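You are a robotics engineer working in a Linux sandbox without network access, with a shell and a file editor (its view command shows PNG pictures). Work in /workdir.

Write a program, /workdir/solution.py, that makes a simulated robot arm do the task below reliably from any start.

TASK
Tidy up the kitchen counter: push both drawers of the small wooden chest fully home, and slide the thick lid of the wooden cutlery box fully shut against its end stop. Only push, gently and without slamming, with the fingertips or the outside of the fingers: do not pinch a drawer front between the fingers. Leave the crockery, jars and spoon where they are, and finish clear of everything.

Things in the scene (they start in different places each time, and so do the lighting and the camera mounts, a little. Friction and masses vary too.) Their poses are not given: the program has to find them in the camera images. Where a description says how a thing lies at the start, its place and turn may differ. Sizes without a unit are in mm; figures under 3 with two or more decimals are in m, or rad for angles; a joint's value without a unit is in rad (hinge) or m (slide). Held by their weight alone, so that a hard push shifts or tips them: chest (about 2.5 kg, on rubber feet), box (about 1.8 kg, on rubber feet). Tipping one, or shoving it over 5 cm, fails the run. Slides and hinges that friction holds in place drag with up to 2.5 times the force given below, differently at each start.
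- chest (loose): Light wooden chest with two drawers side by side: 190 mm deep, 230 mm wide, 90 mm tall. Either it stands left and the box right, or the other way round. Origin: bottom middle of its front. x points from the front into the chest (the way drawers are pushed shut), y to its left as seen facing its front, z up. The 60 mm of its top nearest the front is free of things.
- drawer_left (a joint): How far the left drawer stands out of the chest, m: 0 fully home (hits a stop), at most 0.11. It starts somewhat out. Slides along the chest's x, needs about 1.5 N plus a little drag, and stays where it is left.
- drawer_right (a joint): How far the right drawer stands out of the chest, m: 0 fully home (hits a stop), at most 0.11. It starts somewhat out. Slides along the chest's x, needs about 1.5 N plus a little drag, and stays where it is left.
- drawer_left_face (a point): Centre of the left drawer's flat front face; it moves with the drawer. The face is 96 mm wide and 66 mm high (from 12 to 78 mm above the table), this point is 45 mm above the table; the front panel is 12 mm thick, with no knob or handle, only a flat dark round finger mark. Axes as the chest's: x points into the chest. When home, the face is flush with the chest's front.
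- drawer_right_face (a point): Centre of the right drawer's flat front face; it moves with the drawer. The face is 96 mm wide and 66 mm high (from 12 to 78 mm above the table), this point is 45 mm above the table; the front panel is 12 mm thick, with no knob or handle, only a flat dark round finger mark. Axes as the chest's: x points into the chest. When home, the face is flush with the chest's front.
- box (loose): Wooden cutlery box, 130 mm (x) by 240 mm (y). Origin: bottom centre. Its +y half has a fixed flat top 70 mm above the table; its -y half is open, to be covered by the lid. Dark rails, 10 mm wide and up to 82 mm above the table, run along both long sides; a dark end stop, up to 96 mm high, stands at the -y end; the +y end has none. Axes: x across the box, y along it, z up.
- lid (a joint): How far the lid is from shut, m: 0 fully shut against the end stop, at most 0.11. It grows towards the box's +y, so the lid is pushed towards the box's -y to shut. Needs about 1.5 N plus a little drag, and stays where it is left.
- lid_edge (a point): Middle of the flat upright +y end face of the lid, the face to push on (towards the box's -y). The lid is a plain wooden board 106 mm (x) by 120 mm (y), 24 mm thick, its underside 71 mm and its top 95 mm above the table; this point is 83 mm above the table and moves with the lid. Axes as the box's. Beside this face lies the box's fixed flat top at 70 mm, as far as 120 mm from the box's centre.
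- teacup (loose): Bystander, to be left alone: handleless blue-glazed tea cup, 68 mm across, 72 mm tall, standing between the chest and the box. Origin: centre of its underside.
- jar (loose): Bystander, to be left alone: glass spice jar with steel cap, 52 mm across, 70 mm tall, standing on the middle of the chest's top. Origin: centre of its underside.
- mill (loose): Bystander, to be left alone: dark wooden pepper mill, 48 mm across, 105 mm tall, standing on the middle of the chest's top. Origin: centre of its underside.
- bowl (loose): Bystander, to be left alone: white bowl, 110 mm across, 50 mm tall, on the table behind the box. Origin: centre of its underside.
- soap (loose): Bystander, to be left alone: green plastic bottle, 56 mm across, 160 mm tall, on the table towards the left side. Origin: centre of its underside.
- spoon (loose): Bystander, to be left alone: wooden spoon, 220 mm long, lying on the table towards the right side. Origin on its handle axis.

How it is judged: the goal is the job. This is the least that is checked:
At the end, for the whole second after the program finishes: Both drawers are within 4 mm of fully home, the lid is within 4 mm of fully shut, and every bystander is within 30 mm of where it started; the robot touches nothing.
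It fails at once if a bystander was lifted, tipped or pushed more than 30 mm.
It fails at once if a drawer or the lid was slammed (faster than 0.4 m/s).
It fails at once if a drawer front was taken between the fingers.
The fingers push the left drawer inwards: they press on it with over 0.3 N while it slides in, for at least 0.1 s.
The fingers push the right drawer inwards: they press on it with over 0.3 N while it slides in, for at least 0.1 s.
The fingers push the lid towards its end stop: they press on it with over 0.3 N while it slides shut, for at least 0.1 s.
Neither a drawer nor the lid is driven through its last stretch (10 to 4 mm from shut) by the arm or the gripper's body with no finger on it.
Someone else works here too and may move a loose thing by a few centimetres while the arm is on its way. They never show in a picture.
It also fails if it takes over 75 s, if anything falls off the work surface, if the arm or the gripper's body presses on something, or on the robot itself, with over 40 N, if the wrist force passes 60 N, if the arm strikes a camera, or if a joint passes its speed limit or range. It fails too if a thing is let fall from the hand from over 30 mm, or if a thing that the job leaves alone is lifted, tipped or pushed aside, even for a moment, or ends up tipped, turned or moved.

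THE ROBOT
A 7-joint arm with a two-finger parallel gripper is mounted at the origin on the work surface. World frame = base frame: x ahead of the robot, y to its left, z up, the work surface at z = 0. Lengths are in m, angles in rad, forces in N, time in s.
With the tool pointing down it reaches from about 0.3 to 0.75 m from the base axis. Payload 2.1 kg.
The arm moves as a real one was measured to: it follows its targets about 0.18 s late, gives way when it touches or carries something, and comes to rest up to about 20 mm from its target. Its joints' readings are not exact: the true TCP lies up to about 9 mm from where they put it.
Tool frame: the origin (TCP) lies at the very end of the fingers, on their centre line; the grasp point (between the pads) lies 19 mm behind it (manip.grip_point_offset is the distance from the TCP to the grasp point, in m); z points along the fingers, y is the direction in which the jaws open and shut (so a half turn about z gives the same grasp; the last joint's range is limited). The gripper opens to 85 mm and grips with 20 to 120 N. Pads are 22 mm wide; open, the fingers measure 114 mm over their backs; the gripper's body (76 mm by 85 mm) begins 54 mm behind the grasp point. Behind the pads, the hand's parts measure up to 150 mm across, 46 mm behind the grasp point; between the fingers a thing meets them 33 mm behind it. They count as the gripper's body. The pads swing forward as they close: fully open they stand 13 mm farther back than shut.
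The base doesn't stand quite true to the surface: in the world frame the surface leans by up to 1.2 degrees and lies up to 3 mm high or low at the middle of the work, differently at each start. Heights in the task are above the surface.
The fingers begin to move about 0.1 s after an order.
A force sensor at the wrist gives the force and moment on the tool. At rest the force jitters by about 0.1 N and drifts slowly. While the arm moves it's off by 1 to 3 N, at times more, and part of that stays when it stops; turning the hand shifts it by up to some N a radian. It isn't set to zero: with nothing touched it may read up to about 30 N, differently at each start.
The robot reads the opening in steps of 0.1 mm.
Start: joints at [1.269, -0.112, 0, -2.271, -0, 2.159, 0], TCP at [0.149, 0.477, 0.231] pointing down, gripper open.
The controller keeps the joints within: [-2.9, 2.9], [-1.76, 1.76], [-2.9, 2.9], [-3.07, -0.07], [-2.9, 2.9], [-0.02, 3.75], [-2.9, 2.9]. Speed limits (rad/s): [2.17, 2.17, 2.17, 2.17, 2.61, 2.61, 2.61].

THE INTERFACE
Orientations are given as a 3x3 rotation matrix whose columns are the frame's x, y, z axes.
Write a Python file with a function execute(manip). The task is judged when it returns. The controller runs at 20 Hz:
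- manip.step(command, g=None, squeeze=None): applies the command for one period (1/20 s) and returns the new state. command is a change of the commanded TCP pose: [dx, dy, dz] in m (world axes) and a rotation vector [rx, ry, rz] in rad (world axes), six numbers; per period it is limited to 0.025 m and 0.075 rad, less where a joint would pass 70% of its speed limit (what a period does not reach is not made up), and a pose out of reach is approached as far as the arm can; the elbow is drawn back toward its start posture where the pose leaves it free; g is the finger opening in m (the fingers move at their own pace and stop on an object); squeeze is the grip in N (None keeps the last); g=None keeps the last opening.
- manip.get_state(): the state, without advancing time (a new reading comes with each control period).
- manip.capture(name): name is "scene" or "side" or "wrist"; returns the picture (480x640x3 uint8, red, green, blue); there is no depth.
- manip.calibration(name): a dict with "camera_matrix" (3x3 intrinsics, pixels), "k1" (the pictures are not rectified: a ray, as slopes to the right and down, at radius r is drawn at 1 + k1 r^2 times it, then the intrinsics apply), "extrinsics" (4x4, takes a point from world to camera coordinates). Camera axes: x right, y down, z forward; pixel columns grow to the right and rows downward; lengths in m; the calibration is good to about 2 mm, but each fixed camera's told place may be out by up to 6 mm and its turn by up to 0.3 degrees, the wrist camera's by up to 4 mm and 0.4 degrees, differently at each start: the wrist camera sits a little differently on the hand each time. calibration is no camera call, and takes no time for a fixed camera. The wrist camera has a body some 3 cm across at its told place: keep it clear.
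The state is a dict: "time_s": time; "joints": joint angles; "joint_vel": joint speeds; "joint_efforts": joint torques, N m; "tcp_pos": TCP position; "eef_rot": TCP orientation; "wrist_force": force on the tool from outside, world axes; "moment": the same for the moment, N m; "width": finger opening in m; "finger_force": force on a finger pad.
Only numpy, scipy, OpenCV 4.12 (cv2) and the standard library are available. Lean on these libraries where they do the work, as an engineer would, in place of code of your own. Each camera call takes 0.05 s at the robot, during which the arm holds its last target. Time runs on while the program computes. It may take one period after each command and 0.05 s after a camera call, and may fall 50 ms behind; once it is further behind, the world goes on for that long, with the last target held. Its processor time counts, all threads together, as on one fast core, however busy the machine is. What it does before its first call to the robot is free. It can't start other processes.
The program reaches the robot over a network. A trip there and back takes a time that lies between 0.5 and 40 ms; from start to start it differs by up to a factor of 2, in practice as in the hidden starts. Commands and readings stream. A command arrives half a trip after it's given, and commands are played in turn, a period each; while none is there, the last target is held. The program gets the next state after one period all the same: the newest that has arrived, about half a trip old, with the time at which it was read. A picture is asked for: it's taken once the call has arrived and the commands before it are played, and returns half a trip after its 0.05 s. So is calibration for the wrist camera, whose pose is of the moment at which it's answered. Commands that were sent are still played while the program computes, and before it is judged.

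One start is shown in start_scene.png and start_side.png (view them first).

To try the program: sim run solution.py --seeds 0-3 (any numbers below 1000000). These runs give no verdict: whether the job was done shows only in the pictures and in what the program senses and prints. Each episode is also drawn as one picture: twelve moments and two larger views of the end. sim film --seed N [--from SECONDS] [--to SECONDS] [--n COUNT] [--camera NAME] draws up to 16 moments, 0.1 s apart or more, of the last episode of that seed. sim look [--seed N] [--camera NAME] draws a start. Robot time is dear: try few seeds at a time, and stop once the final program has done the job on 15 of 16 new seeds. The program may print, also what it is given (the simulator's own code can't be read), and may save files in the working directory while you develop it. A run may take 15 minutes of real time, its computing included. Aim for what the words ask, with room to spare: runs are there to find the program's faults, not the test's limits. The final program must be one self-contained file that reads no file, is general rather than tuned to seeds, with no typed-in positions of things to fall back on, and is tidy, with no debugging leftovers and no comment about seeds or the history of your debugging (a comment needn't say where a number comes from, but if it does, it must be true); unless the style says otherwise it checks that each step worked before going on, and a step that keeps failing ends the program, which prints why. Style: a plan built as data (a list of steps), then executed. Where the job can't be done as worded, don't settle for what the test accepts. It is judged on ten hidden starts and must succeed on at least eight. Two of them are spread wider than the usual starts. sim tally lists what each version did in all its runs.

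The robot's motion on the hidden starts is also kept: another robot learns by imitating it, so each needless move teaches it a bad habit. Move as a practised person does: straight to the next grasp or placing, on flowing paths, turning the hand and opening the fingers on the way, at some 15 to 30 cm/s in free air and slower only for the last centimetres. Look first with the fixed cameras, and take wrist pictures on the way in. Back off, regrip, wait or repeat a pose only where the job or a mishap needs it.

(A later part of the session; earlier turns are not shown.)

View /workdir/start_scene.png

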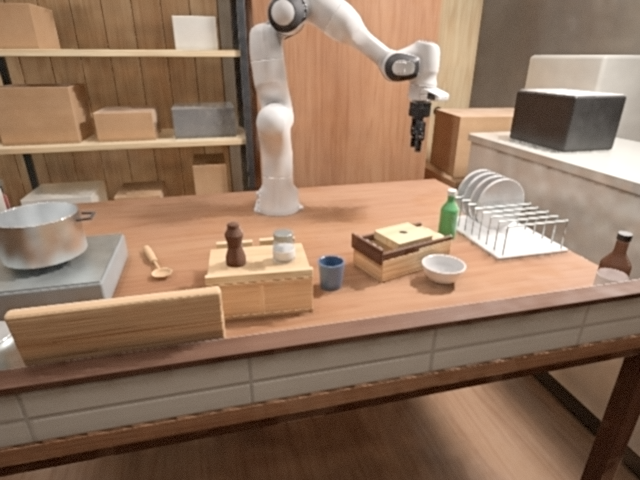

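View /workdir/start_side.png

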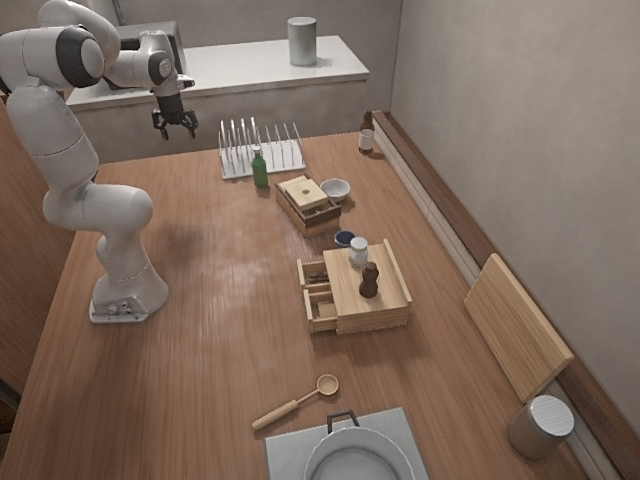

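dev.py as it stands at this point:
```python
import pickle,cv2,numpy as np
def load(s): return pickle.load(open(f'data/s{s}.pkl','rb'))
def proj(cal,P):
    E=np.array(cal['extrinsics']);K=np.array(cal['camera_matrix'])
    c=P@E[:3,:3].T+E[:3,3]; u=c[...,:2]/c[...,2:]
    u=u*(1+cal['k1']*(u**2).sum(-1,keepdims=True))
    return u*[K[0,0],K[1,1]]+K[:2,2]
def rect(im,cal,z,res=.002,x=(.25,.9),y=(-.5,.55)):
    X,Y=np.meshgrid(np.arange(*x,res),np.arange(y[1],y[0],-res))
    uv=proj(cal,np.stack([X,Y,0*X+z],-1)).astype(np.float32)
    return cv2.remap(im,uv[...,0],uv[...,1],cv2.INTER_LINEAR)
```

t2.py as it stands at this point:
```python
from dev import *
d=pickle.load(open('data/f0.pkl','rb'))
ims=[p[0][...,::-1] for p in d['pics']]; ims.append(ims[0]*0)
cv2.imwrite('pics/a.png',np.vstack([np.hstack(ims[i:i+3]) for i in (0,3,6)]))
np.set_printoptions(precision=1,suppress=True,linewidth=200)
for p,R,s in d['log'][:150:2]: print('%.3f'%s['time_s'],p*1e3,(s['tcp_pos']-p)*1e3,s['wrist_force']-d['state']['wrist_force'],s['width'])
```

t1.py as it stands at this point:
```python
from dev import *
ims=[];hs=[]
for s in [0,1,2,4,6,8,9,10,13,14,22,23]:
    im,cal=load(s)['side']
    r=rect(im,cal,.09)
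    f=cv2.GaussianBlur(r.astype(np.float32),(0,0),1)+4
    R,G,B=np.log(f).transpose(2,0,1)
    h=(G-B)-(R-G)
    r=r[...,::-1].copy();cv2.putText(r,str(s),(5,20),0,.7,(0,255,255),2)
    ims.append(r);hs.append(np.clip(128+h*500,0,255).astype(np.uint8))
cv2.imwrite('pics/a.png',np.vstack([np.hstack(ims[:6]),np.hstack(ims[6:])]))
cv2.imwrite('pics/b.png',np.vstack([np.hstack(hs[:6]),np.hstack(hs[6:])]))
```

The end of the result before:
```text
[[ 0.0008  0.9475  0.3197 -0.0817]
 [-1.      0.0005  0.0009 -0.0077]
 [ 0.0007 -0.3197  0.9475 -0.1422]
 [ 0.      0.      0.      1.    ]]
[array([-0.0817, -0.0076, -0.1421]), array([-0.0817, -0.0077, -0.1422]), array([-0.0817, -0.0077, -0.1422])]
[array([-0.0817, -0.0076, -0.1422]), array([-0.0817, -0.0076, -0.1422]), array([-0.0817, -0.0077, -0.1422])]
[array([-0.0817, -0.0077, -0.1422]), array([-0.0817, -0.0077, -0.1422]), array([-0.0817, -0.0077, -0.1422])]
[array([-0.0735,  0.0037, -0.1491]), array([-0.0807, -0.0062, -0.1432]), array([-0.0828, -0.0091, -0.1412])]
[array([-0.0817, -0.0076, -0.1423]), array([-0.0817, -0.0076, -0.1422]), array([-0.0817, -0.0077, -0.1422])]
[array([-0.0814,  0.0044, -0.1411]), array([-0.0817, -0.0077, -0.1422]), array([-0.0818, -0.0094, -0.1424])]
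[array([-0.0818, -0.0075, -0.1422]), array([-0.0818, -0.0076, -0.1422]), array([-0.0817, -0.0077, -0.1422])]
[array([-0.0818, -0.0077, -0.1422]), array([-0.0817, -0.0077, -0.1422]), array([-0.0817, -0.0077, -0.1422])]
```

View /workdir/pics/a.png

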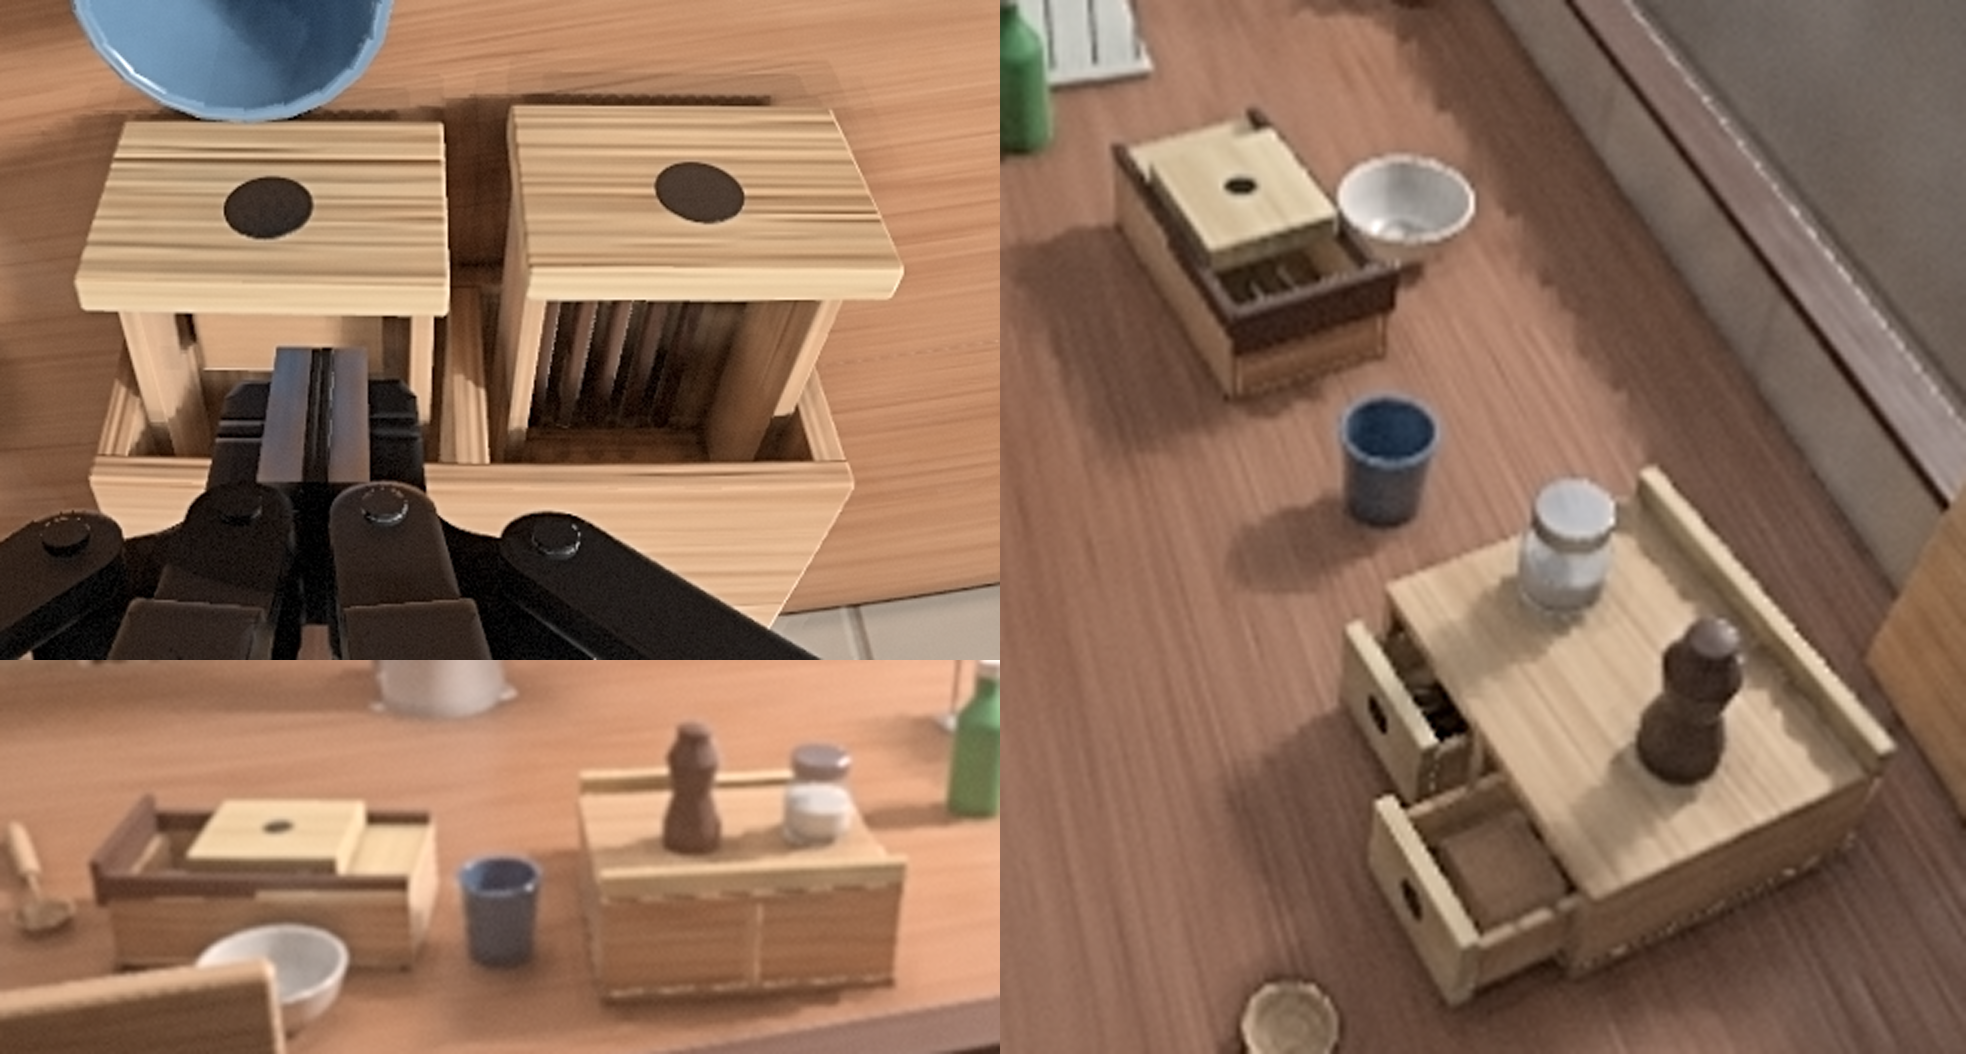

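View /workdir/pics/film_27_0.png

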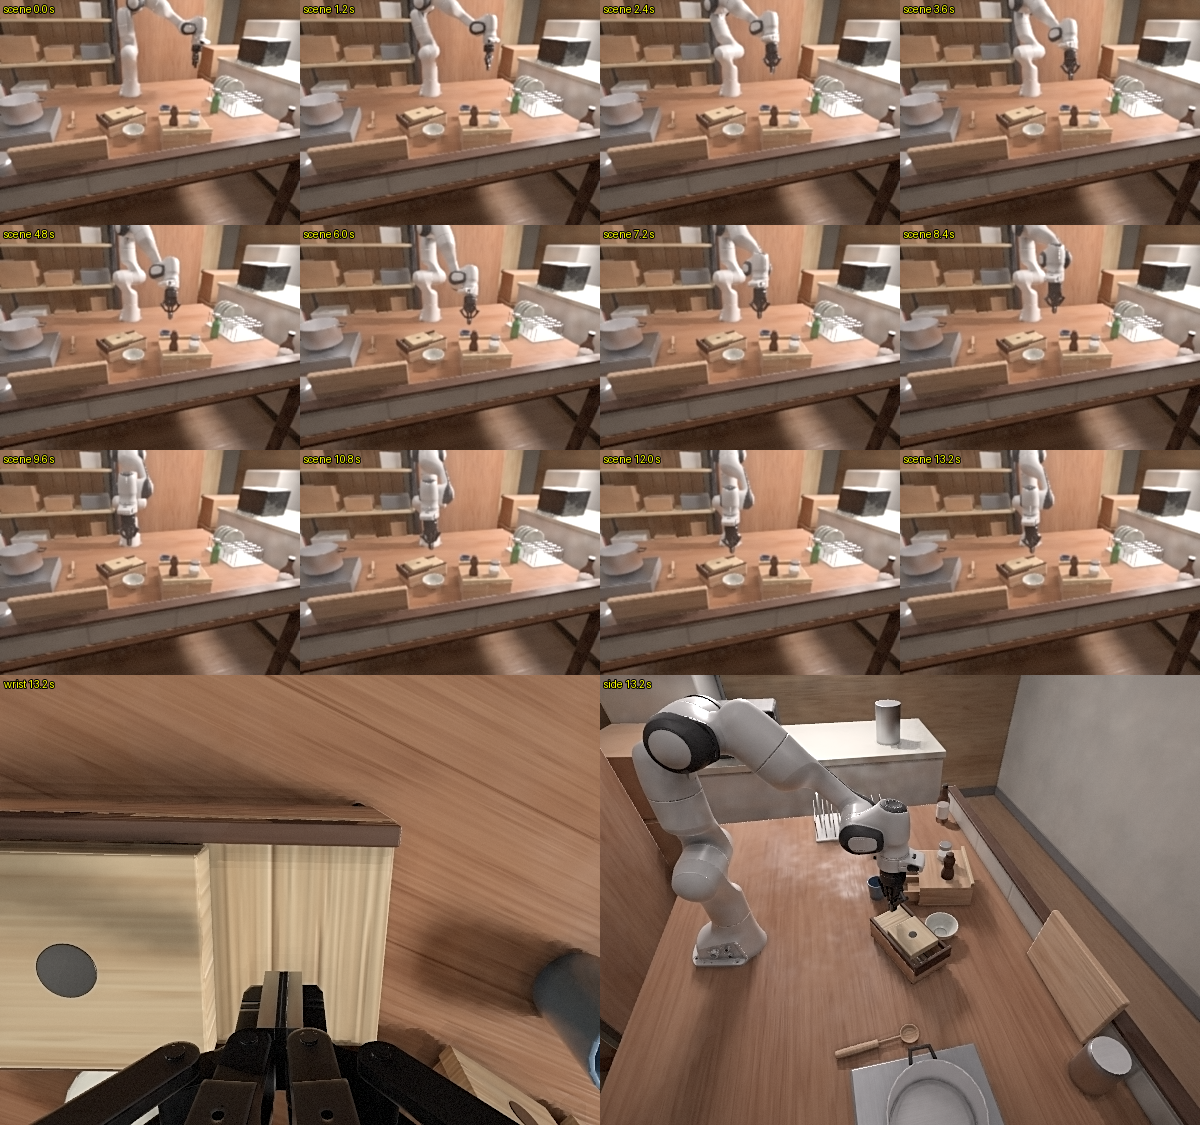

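```bash
cd /workdir; cat > vision.py <<'E'
import itertools
from dataclasses import dataclass, field, replace

import cv2
import numpy as np
from scipy.spatial.transform import Rotation

cv2.setNumThreads(1)
X, Y, Z = np.eye(3)


def unit(v):
    return v / (np.linalg.norm(v, axis=-1, keepdims=True) + 1e-12)


def turn(axis, angle):
    return Rotation.from_rotvec(axis * angle).as_matrix()


# ---------------------------------------------------------------- shapes

class Shape:
    """Wire model of a thing. Part 0 is its body; the other parts slide out along `outward`.

    blocks: (part, x range, y range, z range); rings: (part, centre, normal, radius); all in mm.
    """

    def __init__(self, blocks, rings, outward=X):
        self.outward = outward
        self.block_part = np.array([b[0] for b in blocks], int)
        self.blocks = np.array([b[1:] for b in blocks], float).reshape(-1, 3, 2) / 1000
        samples = []
        for part, ranges in zip(self.block_part, self.blocks):
            for a, b in itertools.combinations(np.array(list(itertools.product(*ranges))), 2):
                if np.count_nonzero(b - a) == 1:
                    count = int(np.ceil(np.linalg.norm(b - a) / 0.013))
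                    samples += [(part, a + (b - a) * (i + 0.5) / count, unit(b - a)) for i in range(count)]
        for part, centre, normal, radius in rings:
            for angle in np.linspace(0, 2 * np.pi, 20, endpoint=False):
                spoke = turn(normal, angle) @ Y
                samples.append((part, (centre + radius * spoke) / 1000, np.cross(normal, spoke)))
        self.part, self.points, self.tangents = (np.array(column) for column in zip(*samples))
        self.slides = self.part.max()


def drawer(part, y):
    return [(part, (0, 12), (y - 48, y + 48), (12, 78))]


CHEST = Shape([(0, (0, 190), (-115, 115), (3, 90)), (0, (180, 190), (-115, 115), (90, 112)),
               *drawer(1, 55), *drawer(2, -55)],
              [(1, (0, 55, 45), X, 11), (2, (0, -55, 45), X, 11)], outward=-X)
BOX = Shape([(0, (-65, 65), (-120, 120), (3, 70)), (0, (-65, 65), (-130, -120), (60, 96)),
             (0, (-65, -55), (-120, 120), (70, 82)), (0, (55, 65), (-120, 120), (70, 82)),
             (1, (-53, 53), (-120, 0), (71, 95))],
            [(1, (0, -60, 95), Z, 12)], outward=Y)
CUP = Shape([], [(0, (0, 0, 72), Z, 33)])
TRAVEL = 0.11


@dataclass
class Thing:
    """Estimated state of a shape: its pose, and how far each sliding part is out."""
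    shape: Shape
    pos: np.ndarray
    rot: np.ndarray
    out: np.ndarray
    support: float = 0.0

    def world(self, local):
        return self.pos + local @ self.rot.T

    def shift(self, parts):
        return np.r_[0, self.out][parts, None] * self.shape.outward

    def edges(self, view):
        """Mask of the edge samples that the view sees, and all samples' world points."""
        shape = self.shape
        local = shape.points + self.shift(shape.part)
        ray = (view.eye - self.pos) @ self.rot - local
        blocks = shape.blocks + self.shift(shape.block_part)[..., None] + [4e-4, -4e-4]
        low, high = ((blocks[..., i].T[:, :, None] - local.T[:, None]) / (ray.T[:, None] + 1e-12) for i in (0, 1))
        enter, leave = np.minimum(low, high).max(0), np.maximum(low, high).min(0)
        hidden = (leave > np.maximum(enter, 0)).any(0)
        return ~hidden, self.world(local)


# ---------------------------------------------------------------- vision

# Log colour to brightness, yellowness and redness, scaled to similar contrast on wood.
CHANNELS = np.float32([[0.33, 0.33, 0.33], [-2.5, 5, -2.5], [0.7, 0, -0.7]])
LOG = np.log(np.arange(256, dtype=np.float32) + 12)


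class View:
    """An undistorted picture with its projection and a coarse map of edge directions."""

    def __init__(self, picture, calibration, extrinsics, on_hand=False):
        matrix = np.array(calibration["camera_matrix"])
        self.picture = cv2.undistort(picture, matrix, np.array([calibration["k1"], 0, 0, 0]))
        self.projection = matrix @ extrinsics[:3]
        self.eye = np.linalg.inv(extrinsics)[:3, 3]
        self.on_hand = on_hand
        self.valid = np.zeros(picture.shape[:2], np.uint8)
        self.valid[6:-6, 6:-6] = 1
        if on_hand:
            cv2.fillPoly(self.valid, [FINGERS_IN_PICTURE], 0)
        self.features = cv2.transform(cv2.LUT(self.picture, LOG), CHANNELS)
        self.shrink = 4 if on_hand else 1
        small = cv2.resize(self.features, None, fx=1 / self.shrink, fy=1 / self.shrink, interpolation=cv2.INTER_AREA)
        dx, dy = cv2.Sobel(small, -1, 1, 0, scale=1 / 8), cv2.Sobel(small, -1, 0, 1, scale=1 / 8)
        xx, yy, xy = (cv2.transform(a, np.ones((1, 3))) for a in (dx * dx, dy * dy, dx * dy))
        gain = self.valid[::self.shrink, ::self.shrink] / (xx + yy + 0.08 ** 2)
        self.directions = cv2.GaussianBlur(cv2.merge([(xx - yy) * gain, 2 * xy * gain]), (0, 0), 1.1)

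    def lift(self, points):
        return points @ self.projection[:, :3].T + self.projection[:, 3]

    def pixels(self, points):
        h = self.lift(points)
        return h[..., :2] / np.maximum(h[..., 2:], 0.02)

    def normals(self, points, tangents):
        return unit(self.pixels(points + 1e-3 * tangents) - self.pixels(points))[:, ::-1] * [1, -1]

    def shows(self, points):
        return sample(self.valid, self.pixels(points)[None])[0] > 0


FINGERS_IN_PICTURE = np.int32([(-30, 480), (150, 385), (220, 375), (220, 312), (360, 312), (360, 375),
                               (430, 385), (610, 480)])


def sample(image, pixels):
    return cv2.remap(image, pixels.astype(np.float32), None, cv2.INTER_LINEAR)


def search(thing, views, reach, swing, step, slide_reach=TRAVEL):
    """Best match of the wire model on a grid of places, turns and slide positions around `thing`."""
    shape = thing.shape
    along = shape.outward
    across = np.cross(Z, along)
    n, extra = int(round(reach / step)), int(round(slide_reach / step))
    sights = [thing.edges(view)[0] for view in views]
    best = (-np.inf, thing)
    for angle in step * 8 * np.arange(-round(swing / step / 8), round(swing / step / 8) + 1):
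        turned = replace(thing, rot=turn(Z, angle) @ thing.rot)
        points = turned.world(shape.points + thing.shift(shape.part))
        total, slid = 0, []
        for part in range(shape.slides + 1):
            moves = np.arange(-extra, extra + 1) if part else np.zeros(1, int)
            if part:
                moves = moves[abs(thing.out[part - 1] + moves * step - TRAVEL / 2) <= TRAVEL / 2 + step]
            rows, columns = np.arange(moves[0] - n, moves[-1] + n + 1), np.arange(-n, n + 1)
            grid = step * (rows[:, None, None] * along + columns[:, None] * across) @ turned.rot.T
            score = 0
            for view, seen in zip(views, sights):
                use = np.flatnonzero(seen & (shape.part == part))[::1 if part else 2]
                if len(use):
                    nx, ny = view.normals(points[use], shape.tangents[use] @ turned.rot.T).T
                    scale = [1 / view.shrink, 1 / view.shrink, 1]
                    a = np.float32(view.lift(points[use]) * scale).T
                    b = np.float32(grid.reshape(-1, 3) @ view.projection[:, :3].T * scale).T
                    u, v, w = (np.add.outer(a[i], b[i]) for i in range(3))
                    found = cv2.remap(view.directions, u / w, v / w, cv2.INTER_LINEAR)
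                    score = score + np.float32(nx * nx - ny * ny) @ found[..., 0] + np.float32(2 * nx * ny) @ found[..., 1]
            score = (score + np.zeros(grid.size // 3)).reshape(grid.shape[:2])
            windows = np.lib.stride_tricks.sliding_window_view(score, len(moves), axis=0)
            total = total + windows.max(-1) * (0.6 if part else 1)
            slid.append(moves[windows.argmax(-1)] * step)
        i, j = np.unravel_index(total.argmax(), total.shape)
        if total[i, j] > best[0]:
            best = (total[i, j], replace(turned, pos=turned.world(step * ((i - n) * along + (j - n) * across)),
                                         out=thing.out + [s[i, j] for s in slid[1:]]))
    return best


def refine(thing, views):
    """Pull the wire model onto the nearest picture edges (annealed, robust least squares)."""
    shape = thing.shape
    count = 6 + shape.slides
    for band in (0.009, 0.004):
        jacobians, offsets, strengths, widths, trust = [], [], [], [], []
        for index, view in enumerate(views):
            seen, points = thing.edges(view)
            seen &= view.shows(points)
            if seen.sum() < 5:
                continue
            points, parts = points[seen], shape.part[seen]
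            pixels, normals = view.pixels(points), view.normals(points, shape.tangents[seen] @ thing.rot.T)
            depth = view.lift(points)[:, 2:]
            slope = (normals @ view.projection[:2, :3] - (normals * pixels).sum(1)[:, None] * view.projection[2, :3]) / depth
            jacobian = np.zeros((len(points), count + 2 * len(views)))
            jacobian[:, :6] = np.c_[slope, np.cross(points - thing.pos, slope)]
            jacobian[:, 6:count] = (slope @ thing.rot @ shape.outward)[:, None] * (parts[:, None] == np.arange(1, shape.slides + 1))
            jacobian[:, count + 2 * index:count + 2 * index + 2] = normals
            width = np.maximum(np.linalg.norm(slope, axis=1) * band, 4)
            ticks = np.linspace(-1.5, 1.5, 41) * width[:, None]
            line = pixels[:, None] + ticks[..., None] * normals[:, None]
            side = (normals[:, ::-1] * [1, -1])[:, None] * (3 if view.on_hand else 1.2)
            half = normals[:, None] * (1.3 if view.on_hand else 0.8)
            jump = sum(sample(view.features, line + k * side + half) - sample(view.features, line + k * side - half)
                       for k in (-1, 0, 1)) / 3
            energy = np.einsum("ijk,ijk->ij", jump, jump)
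            peak = (energy >= np.roll(energy, 1, 1)) & (energy >= np.roll(energy, -1, 1))
            jacobians.append(jacobian)
            offsets.append(ticks)
            strengths.append(peak * energy / (energy + 0.2 ** 2))
            widths.append(width)
        if not jacobians:
            return replace(thing, support=0.0)
        jacobian, offset, strength, width = map(np.concatenate, (jacobians, offsets, strengths, widths))
        spread = np.r_[0.01, 0.01, 0.003, 0.004, 0.004, 0.05, [0.01] * shape.slides,
                       np.repeat([0.1 if view.on_hand else 1.2 for view in views], 2)]
        prior = np.zeros(len(spread))
        prior[2:5] = -thing.pos[2], *np.cross(thing.rot[:, 2], Z)[:2]
        change = np.zeros(len(spread))
        for narrowing in np.geomspace(0.7, 0.22, 8):
            miss = offset - (jacobian @ change)[:, None]
            pull = strength * np.exp(-0.5 * (miss / (narrowing * width[:, None])) ** 2)
            target = (pull * offset).sum(1) / (pull.sum(1) + 1e-9)
            weight = pull.sum(1) / (pull.sum(1) + 0.3) / (0.5 * width) ** 2
            change = np.linalg.solve((jacobian.T * weight) @ jacobian + np.diag(spread ** -2),
                                     jacobian.T @ (weight * target) + prior / spread ** 2)
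        thing = Thing(shape, thing.pos + change[:3], Rotation.from_rotvec(change[3:6]).as_matrix() @ thing.rot,
                      thing.out + change[6:count], pull.max(1).mean())
    return thing


def find(shape, views):
    """Search the whole reachable counter for the shape."""
    tiles = [Thing(shape, np.array([x, y, 0.0]), np.eye(3), np.full(shape.slides, TRAVEL / 2))
             for x in (0.48, 0.66) for y in (-0.33, -0.11, 0.11, 0.33)]
    rough = sorted((search(tile, views, 0.12, 0.72, 0.01) for tile in tiles), key=lambda hit: -hit[0])
    fine = [search(thing, views, 0.02, 0.1, 0.004) for _, thing in rough[:3]]
    if DEBUG: print([round(r[0]) for r in rough],[(round(r[0]),r[1].pos[:2].round(2).tolist()) for r in fine])
    return refine(max(fine, key=lambda hit: hit[0])[1], views)
DEBUG=True
E
cat > dv.py <<'E'
from dev import *
def draw(v,things,scale=1,crop=None):
    im=cv2.resize(v.picture[...,::-1],None,fx=scale,fy=scale,interpolation=cv2.INTER_CUBIC).copy()
    for t in things:
        seen,p=t.edges(v); tg=t.shape.tangents@t.rot.T*.002
        for a,b,k in zip(v.pixels(p-tg)[seen],v.pixels(p+tg)[seen],t.shape.part[seen]):
            f=lambda q:tuple(np.int32(np.clip(((q+.5)*scale-.5)*16,-1e6,1e6)).tolist())
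            cv2.line(im,f(a),f(b),(255,255,0) if k==0 else (255,0,255),1,cv2.LINE_AA,4)
    if crop: im=im[int(crop[1]*scale):int(crop[3]*scale),int(crop[0]*scale):int(crop[2]*scale)]
    return im.copy()
def desc(t): return '%s yaw %.1f tilt %s out %s sup %.2f'%((t.pos*1e3).round(1),np.degrees(np.arctan2(t.rot[1,0],t.rot[0,0])),np.degrees(t.rot[:2,2]).round(1),(t.out*1e3).round(1),t.support)
def grid(ims,n):
    ims=ims+[ims[0]*0]*(-len(ims)%n)
    return np.vstack([np.hstack(ims[i:i+n]) for i in range(0,len(ims),n)])
E
cat > t4.py <<'E'
from dv import *
from vision import *
import time
ims=[]
for s in range(24):
    d=load(s); t=time.time()
    V=[View(*d[c],d[c][1]['extrinsics']) for c in ('side','scene')]
    T=[find(sh,V) for sh in (CHEST,BOX)]
    print(s,'%.2fs'%(time.time()-t),*map(desc,T))
    im=draw(V[0],T,1.5,(200,130,520,400));cv2.putText(im,str(s),(5,20),0,.7,(0,255,255),2);ims.append(im)
cv2.imwrite('pics/a.png',grid(ims[:12],4));cv2.imwrite('pics/b.png',grid(ims[12:],4))
E
OMP_NUM_THREADS=1 python3 t4.py
```

View /workdir/pics/a.png

```text
[64, 63, 58, 55, 50, 40, 33, 28] [(63, [0.62, 0.17]), (62, [0.57, 0.18]), (50, [0.58, 0.18])]
[104, 68, 54, 49, 42, 41, 37, 35] [(112, [0.52, -0.13]), (84, [0.52, -0.15]), (90, [0.51, -0.13])]
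0 1.93s [621.4 165.5   2.9] yaw -11.4 tilt [ 0.  -0.1] out [80.3 73.6] sup 0.41 [ 514.5 -132.8    2. ] yaw 22.9 tilt [ 0.1 -0.1] out [35.2] sup 0.52
[73, 70, 67, 66, 66, 61, 45, 43] [(75, [0.6, -0.28]), (59, [0.54, 0.2]), (55, [0.54, 0.2])]
[111, 105, 103, 84, 32, 29, 29, 25] [(114, [0.6, 0.22]), (114, [0.6, 0.22]), (114, [0.6, 0.22])]
1 1.77s [ 604.9 -278.1   -3. ] yaw 9.9 tilt [ 0.1 -0. ] out [28.9 67.6] sup 0.42 [602.9 224.   -2.7] yaw 9.7 tilt [ 0.1 -0.2] out [67.5] sup 0.52
[95, 88, 67, 65, 58, 54, 52, 50] [(96, [0.57, 0.3]), (96, [0.57, 0.3]), (56, [0.64, -0.17])]
[98, 96, 74, 71, 53, 52, 37, 36] [(117, [0.57, -0.18]), (119, [0.57, -0.19]), (123, [0.57, -0.18])]
2 1.89s [567.5 301.7   1.4] yaw -9.2 tilt [ 0.  -0.1] out [63.9 59.8] sup 0.46 [ 571.  -184.4   -1.8] yaw -23.9 tilt [-0.1 -0.1] out [43.3] sup 0.49
[71, 70, 63, 60, 59, 54, 38, 37] [(49, [0.59, 0.19]), (38, [0.59, 0.19]), (69, [0.61, -0.14])]
[105, 83, 53, 46, 38, 30, 30, 28] [(128, [0.65, 0.18]), (89, [0.65, 0.2]), (106, [0.65, 0.18])]
3 2.03s [ 609.4 -141.7   -1.8] yaw 1.8 tilt [-0. -0.] out [34.1 48.5] sup 0.40 [650.3 180.   -1.3] yaw -12.7 tilt [-0.1 -0.1] out [65.1] sup 0.49
[74, 69, 62, 61, 60, 56, 49, 43] [(70, [0.54, 0.15]), (70, [0.54, 0.15]), (53, [0.6, -0.19])]
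[102, 101, 74, 47, 46, 45, 41, 38] [(100, [0.53, -0.22]), (100, [0.53, -0.22]), (84, [0.53, -0.21])]
4 1.97s [541.7 149.9   0.8] yaw -9.9 tilt [ 0.1 -0. ] out [59.5 78.6] sup 0.36 [ 525.9 -221.9    2.9] yaw -16.6 tilt [ 0.  -0.1] out [62.8] sup 0.50
[65, 64, 58, 57, 53, 48, 43, 43] [(33, [0.56, 0.27]), (79, [0.5, -0.26]), (33, [0.56, 0.27])]
[108, 99, 78, 44, 39, 38, 36, 36] [(118, [0.62, 0.24]), (120, [0.62, 0.24]), (91, [0.6, 0.2])]
5 1.83s [ 499.1 -265.3   -3.9] yaw -5.3 tilt [ 0.1 -0. ] out [82.8 63.3] sup 0.41 [619.1 239.7   1.2] yaw -22.3 tilt [ 0.  -0.2] out [48.9] sup 0.51
[75, 69, 68, 55, 50, 46, 44, 37] [(46, [0.46, -0.28]), (72, [0.59, 0.09]), (72, [0.59, 0.09])]
[104, 79, 73, 66, 40, 38, 29, 24] [(117, [0.53, -0.27]), (119, [0.53, -0.27]), (74, [0.53, -0.18])]
6 1.73s [584.6  89.6  -0.7] yaw -3.1 tilt [ 0.1 -0.1] out [35.3 31.6] sup 0.37 [ 526.7 -274.5    0.6] yaw 0.5 tilt [ 0.  -0.2] out [86.4] sup 0.51
[70, 70, 57, 52, 43, 38, 38, 37] [(78, [0.58, -0.11]), (78, [0.58, -0.11]), (41, [0.54, 0.32])]
[102, 99, 49, 46, 46, 44, 27, 26] [(104, [0.6, 0.33]), (103, [0.6, 0.33]), (51, [0.59, -0.11])]
7 1.76s [ 5.782e+02 -1.107e+02 -1.000e-01] yaw -6.5 tilt [ 0.  -0.1] out [51.9 44.1] sup 0.39 [599.1 329.1   2.2] yaw 7.8 tilt [ 0.  -0.1] out [52.6] sup 0.48
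[74, 70, 67, 66, 65, 61, 45, 39] [(62, [0.56, -0.25]), (65, [0.56, -0.25]), (69, [0.58, 0.29])]
[92, 89, 64, 40, 39, 36, 25, 23] [(101, [0.61, -0.27]), (101, [0.61, -0.27]), (74, [0.62, -0.24])]
8 1.96s [581.5 293.2  -2.1] yaw 6.1 tilt [-0.1 -0.1] out [50.6 38.4] sup 0.33 [ 610.9 -269.7   -3.8] yaw -9.9 tilt [-0.  -0.1] out [50.8] sup 0.49
[56, 54, 51, 49, 43, 38, 37, 34] [(63, [0.63, -0.17]), (69, [0.63, -0.17]), (43, [0.48, 0.22])]
[107, 105, 66, 65, 40, 38, 36, 28] [(109, [0.54, 0.26]), (109, [0.54, 0.26]), (108, [0.54, 0.26])]
9 1.69s [ 627.9 -167.    -2.2] yaw 5.9 tilt [0.2 0.1] out [50.4 51.9] sup 0.37 [538.7 258.1  -1.8] yaw 25.0 tilt [ 0.1 -0.2] out [38.4] sup 0.50
[76, 71, 62, 56, 51, 43, 35, 30] [(79, [0.62, 0.22]), (83, [0.61, 0.22]), (81, [0.61, 0.22])]
[96, 94, 57, 45, 44, 41, 39, 38] [(103, [0.56, -0.31]), (104, [0.56, -0.31]), (70, [0.57, -0.25])]
10 1.76s [612.4 224.1  -0.9] yaw -8.2 tilt [ 0.1 -0.1] out [82.2 75.8] sup 0.35 [ 558.9 -303.5   -2.1] yaw -1.9 tilt [ 0.  -0.2] out [55.5] sup 0.41
[81, 77, 60, 59, 59, 53, 40, 34] [(88, [0.62, 0.17]), (78, [0.62, 0.17]), (35, [0.56, 0.19])]
[106, 105, 85, 72, 50, 46, 39, 32] [(111, [0.53, -0.22]), (113, [0.54, -0.22]), (117, [0.54, -0.22])]
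11 1.65s [615.  174.9  -0.9] yaw -11.2 tilt [0. 0.] out [62.8 64.6] sup 0.41 [ 535.2 -218.4    0.9] yaw 8.6 tilt [-0.  -0.1] out [65.6] sup 0.48
[93, 71, 67, 65, 64, 53, 51, 36] [(97, [0.5, -0.15]), (61, [0.57, 0.25]), (59, [0.57, 0.24])]
[88, 69, 64, 53, 44, 42, 33, 33] [(98, [0.63, 0.25]), (98, [0.62, 0.25]), (90, [0.63, 0.25])]
12 1.59s [ 500.9 -155.2   -0.7] yaw -7.6 tilt [-0.1  0.1] out [77.2 28.4] sup 0.49 [628.8 257.   -3.4] yaw 1.1 tilt [-0. -0.] out [66.8] sup 0.54
[73, 73, 62, 60, 53, 46, 45, 44] [(37, [0.47, 0.23]), (37, [0.47, 0.23]), (74, [0.62, -0.18])]
[121, 110, 92, 78, 41, 41, 30, 26] [(119, [0.53, 0.24]), (120, [0.53, 0.24]), (118, [0.53, 0.24])]
13 1.62s [ 622.  -177.8   -3.4] yaw -6.4 tilt [0.2 0. ] out [83.8 43.1] sup 0.40 [530.5 245.   -0.9] yaw 4.6 tilt [ 0.1 -0.2] out [85.1] sup 0.54
[80, 52, 51, 50, 41, 38, 37, 36] [(84, [0.52, -0.14]), (86, [0.52, -0.14]), (43, [0.5, 0.21])]
[106, 104, 98, 68, 45, 43, 38, 30] [(109, [0.56, 0.23]), (108, [0.56, 0.23]), (108, [0.56, 0.23])]
14 1.60s [ 521.7 -134.1   -0.9] yaw 8.4 tilt [0.1 0. ] out [59.7 68.6] sup 0.43 [561.9 233.5  -1.2] yaw 18.4 tilt [ 0.  -0.1] out [38.3] sup 0.52
[84, 83, 65, 59, 56, 54, 49, 45] [(93, [0.57, 0.12]), (77, [0.57, 0.12]), (60, [0.5, -0.24])]
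[86, 65, 61, 56, 48, 44, 41, 36] [(90, [0.53, -0.28]), (84, [0.53, -0.27]), (90, [0.53, -0.28])]
15 1.67s [572.8 118.5  -3.7] yaw -10.7 tilt [ 0.2 -0.2] out [82.1 72.1] sup 0.44 [ 529.1 -278.3   -6.3] yaw -15.7 tilt [-0.  -0.3] out [85.3] sup 0.48
[83, 63, 59, 59, 57, 54, 43, 42] [(94, [0.49, -0.13]), (42, [0.58, 0.21]), (42, [0.58, 0.21])]
[114, 110, 83, 46, 43, 28, 24, 24] [(121, [0.65, 0.24]), (120, [0.65, 0.24]), (83, [0.64, 0.28])]
16 1.57s [ 4.865e+02 -1.284e+02  1.000e-01] yaw -3.5 tilt [-0. -0.] out [74.8 39.5] sup 0.49 [650.5 239.5  -2.1] yaw 16.2 tilt [ 0.1 -0.1] out [76.7] sup 0.55
[81, 62, 58, 52, 44, 43, 37, 37] [(82, [0.5, 0.15]), (58, [0.48, -0.21]), (50, [0.48, -0.21])]
[100, 88, 84, 65, 44, 41, 36, 34] [(110, [0.53, -0.2]), (108, [0.54, -0.2]), (108, [0.54, -0.2])]
17 1.91s [500.5 152.1  -0.7] yaw -2.9 tilt [ 0.1 -0.1] out [29.  42.6] sup 0.41 [ 536.3 -198.3   -2.8] yaw 6.5 tilt [ 0.  -0.3] out [71.6] sup 0.48
[83, 63, 60, 51, 48, 46, 44, 41] [(96, [0.52, -0.32]), (43, [0.46, 0.18]), (96, [0.52, -0.32])]
[105, 94, 84, 49, 48, 46, 31, 26] [(104, [0.51, 0.2]), (105, [0.51, 0.2]), (106, [0.52, 0.2])]
18 1.65s [ 519.3 -319.6   -1.7] yaw -10.0 tilt [-0. -0.] out [35.2 44.6] sup 0.43 [513.9 197.8  -0.6] yaw 11.1 tilt [ 0.  -0.1] out [79.9] sup 0.50
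[80, 77, 72, 69, 65, 53, 40, 39] [(86, [0.47, -0.2]), (86, [0.47, -0.2]), (66, [0.52, 0.24])]
[120, 116, 100, 86, 46, 44, 39, 36] [(117, [0.59, 0.25]), (117, [0.59, 0.25]), (116, [0.59, 0.25])]
19 1.57s [ 4.702e+02 -2.013e+02 -3.000e-01] yaw -10.0 tilt [-0.  -0.1] out [79.4 79.5] sup 0.40 [587.1 248.6   2. ] yaw 2.7 tilt [ 0.  -0.1] out [61.6] sup 0.55
[77, 70, 58, 55, 50, 47, 47, 45] [(56, [0.47, 0.12]), (73, [0.62, -0.19]), (22, [0.6, 0.08])]
[118, 115, 65, 62, 51, 38, 33, 26] [(139, [0.54, 0.12]), (139, [0.54, 0.11]), (67, [0.52, 0.01])]
20 1.53s [ 618.3 -189.3    2. ] yaw 0.1 tilt [-0.1  0.1] out [52.3 60.9] sup 0.41 [538.1 117.8  -1.8] yaw -9.4 tilt [-0. -0.] out [51.5] sup 0.54
[91, 87, 69, 63, 57, 56, 51, 49] [(97, [0.59, 0.29]), (97, [0.59, 0.29]), (49, [0.56, -0.27])]
[119, 102, 85, 51, 49, 43, 37, 34] [(132, [0.62, -0.25]), (131, [0.62, -0.25]), (98, [0.62, -0.23])]
21 1.54s [589.1 297.9  -2.2] yaw -10.1 tilt [ 0.2 -0. ] out [65.6 40. ] sup 0.47 [ 6.232e+02 -2.510e+02  6.000e-01] yaw 7.3 tilt [ 0.  -0.1] out [75.7] sup 0.53
[67, 42, 41, 40, 37, 28, 27, 26] [(76, [0.71, -0.08]), (28, [0.45, 0.19]), (37, [0.45, 0.2])]
[101, 94, 65, 41, 36, 28, 24, 17] [(100, [0.52, 0.23]), (102, [0.52, 0.23]), (73, [0.52, 0.21])]
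22 1.62s [700.1 -83.1  -2.7] yaw 3.6 tilt [ 0.2 -0. ] out [59.5 61.2] sup 0.39 [518.  234.2  -1.8] yaw 22.8 tilt [ 0.1 -0.1] out [38.] sup 0.44
[101, 97, 65, 60, 57, 55, 40, 37] [(89, [0.51, 0.21]), (90, [0.51, 0.21]), (79, [0.51, 0.22])]
[105, 48, 48, 48, 47, 45, 42, 33] [(122, [0.65, -0.13]), (51, [0.57, 0.21]), (77, [0.65, -0.18])]
23 1.60s [507.  215.6  -1.6] yaw -8.8 tilt [-0. -0.] out [55.1 52.4] sup 0.50 [ 654.  -128.     1.3] yaw -4.9 tilt [-0.  -0.1] out [55.6] sup 0.53
```

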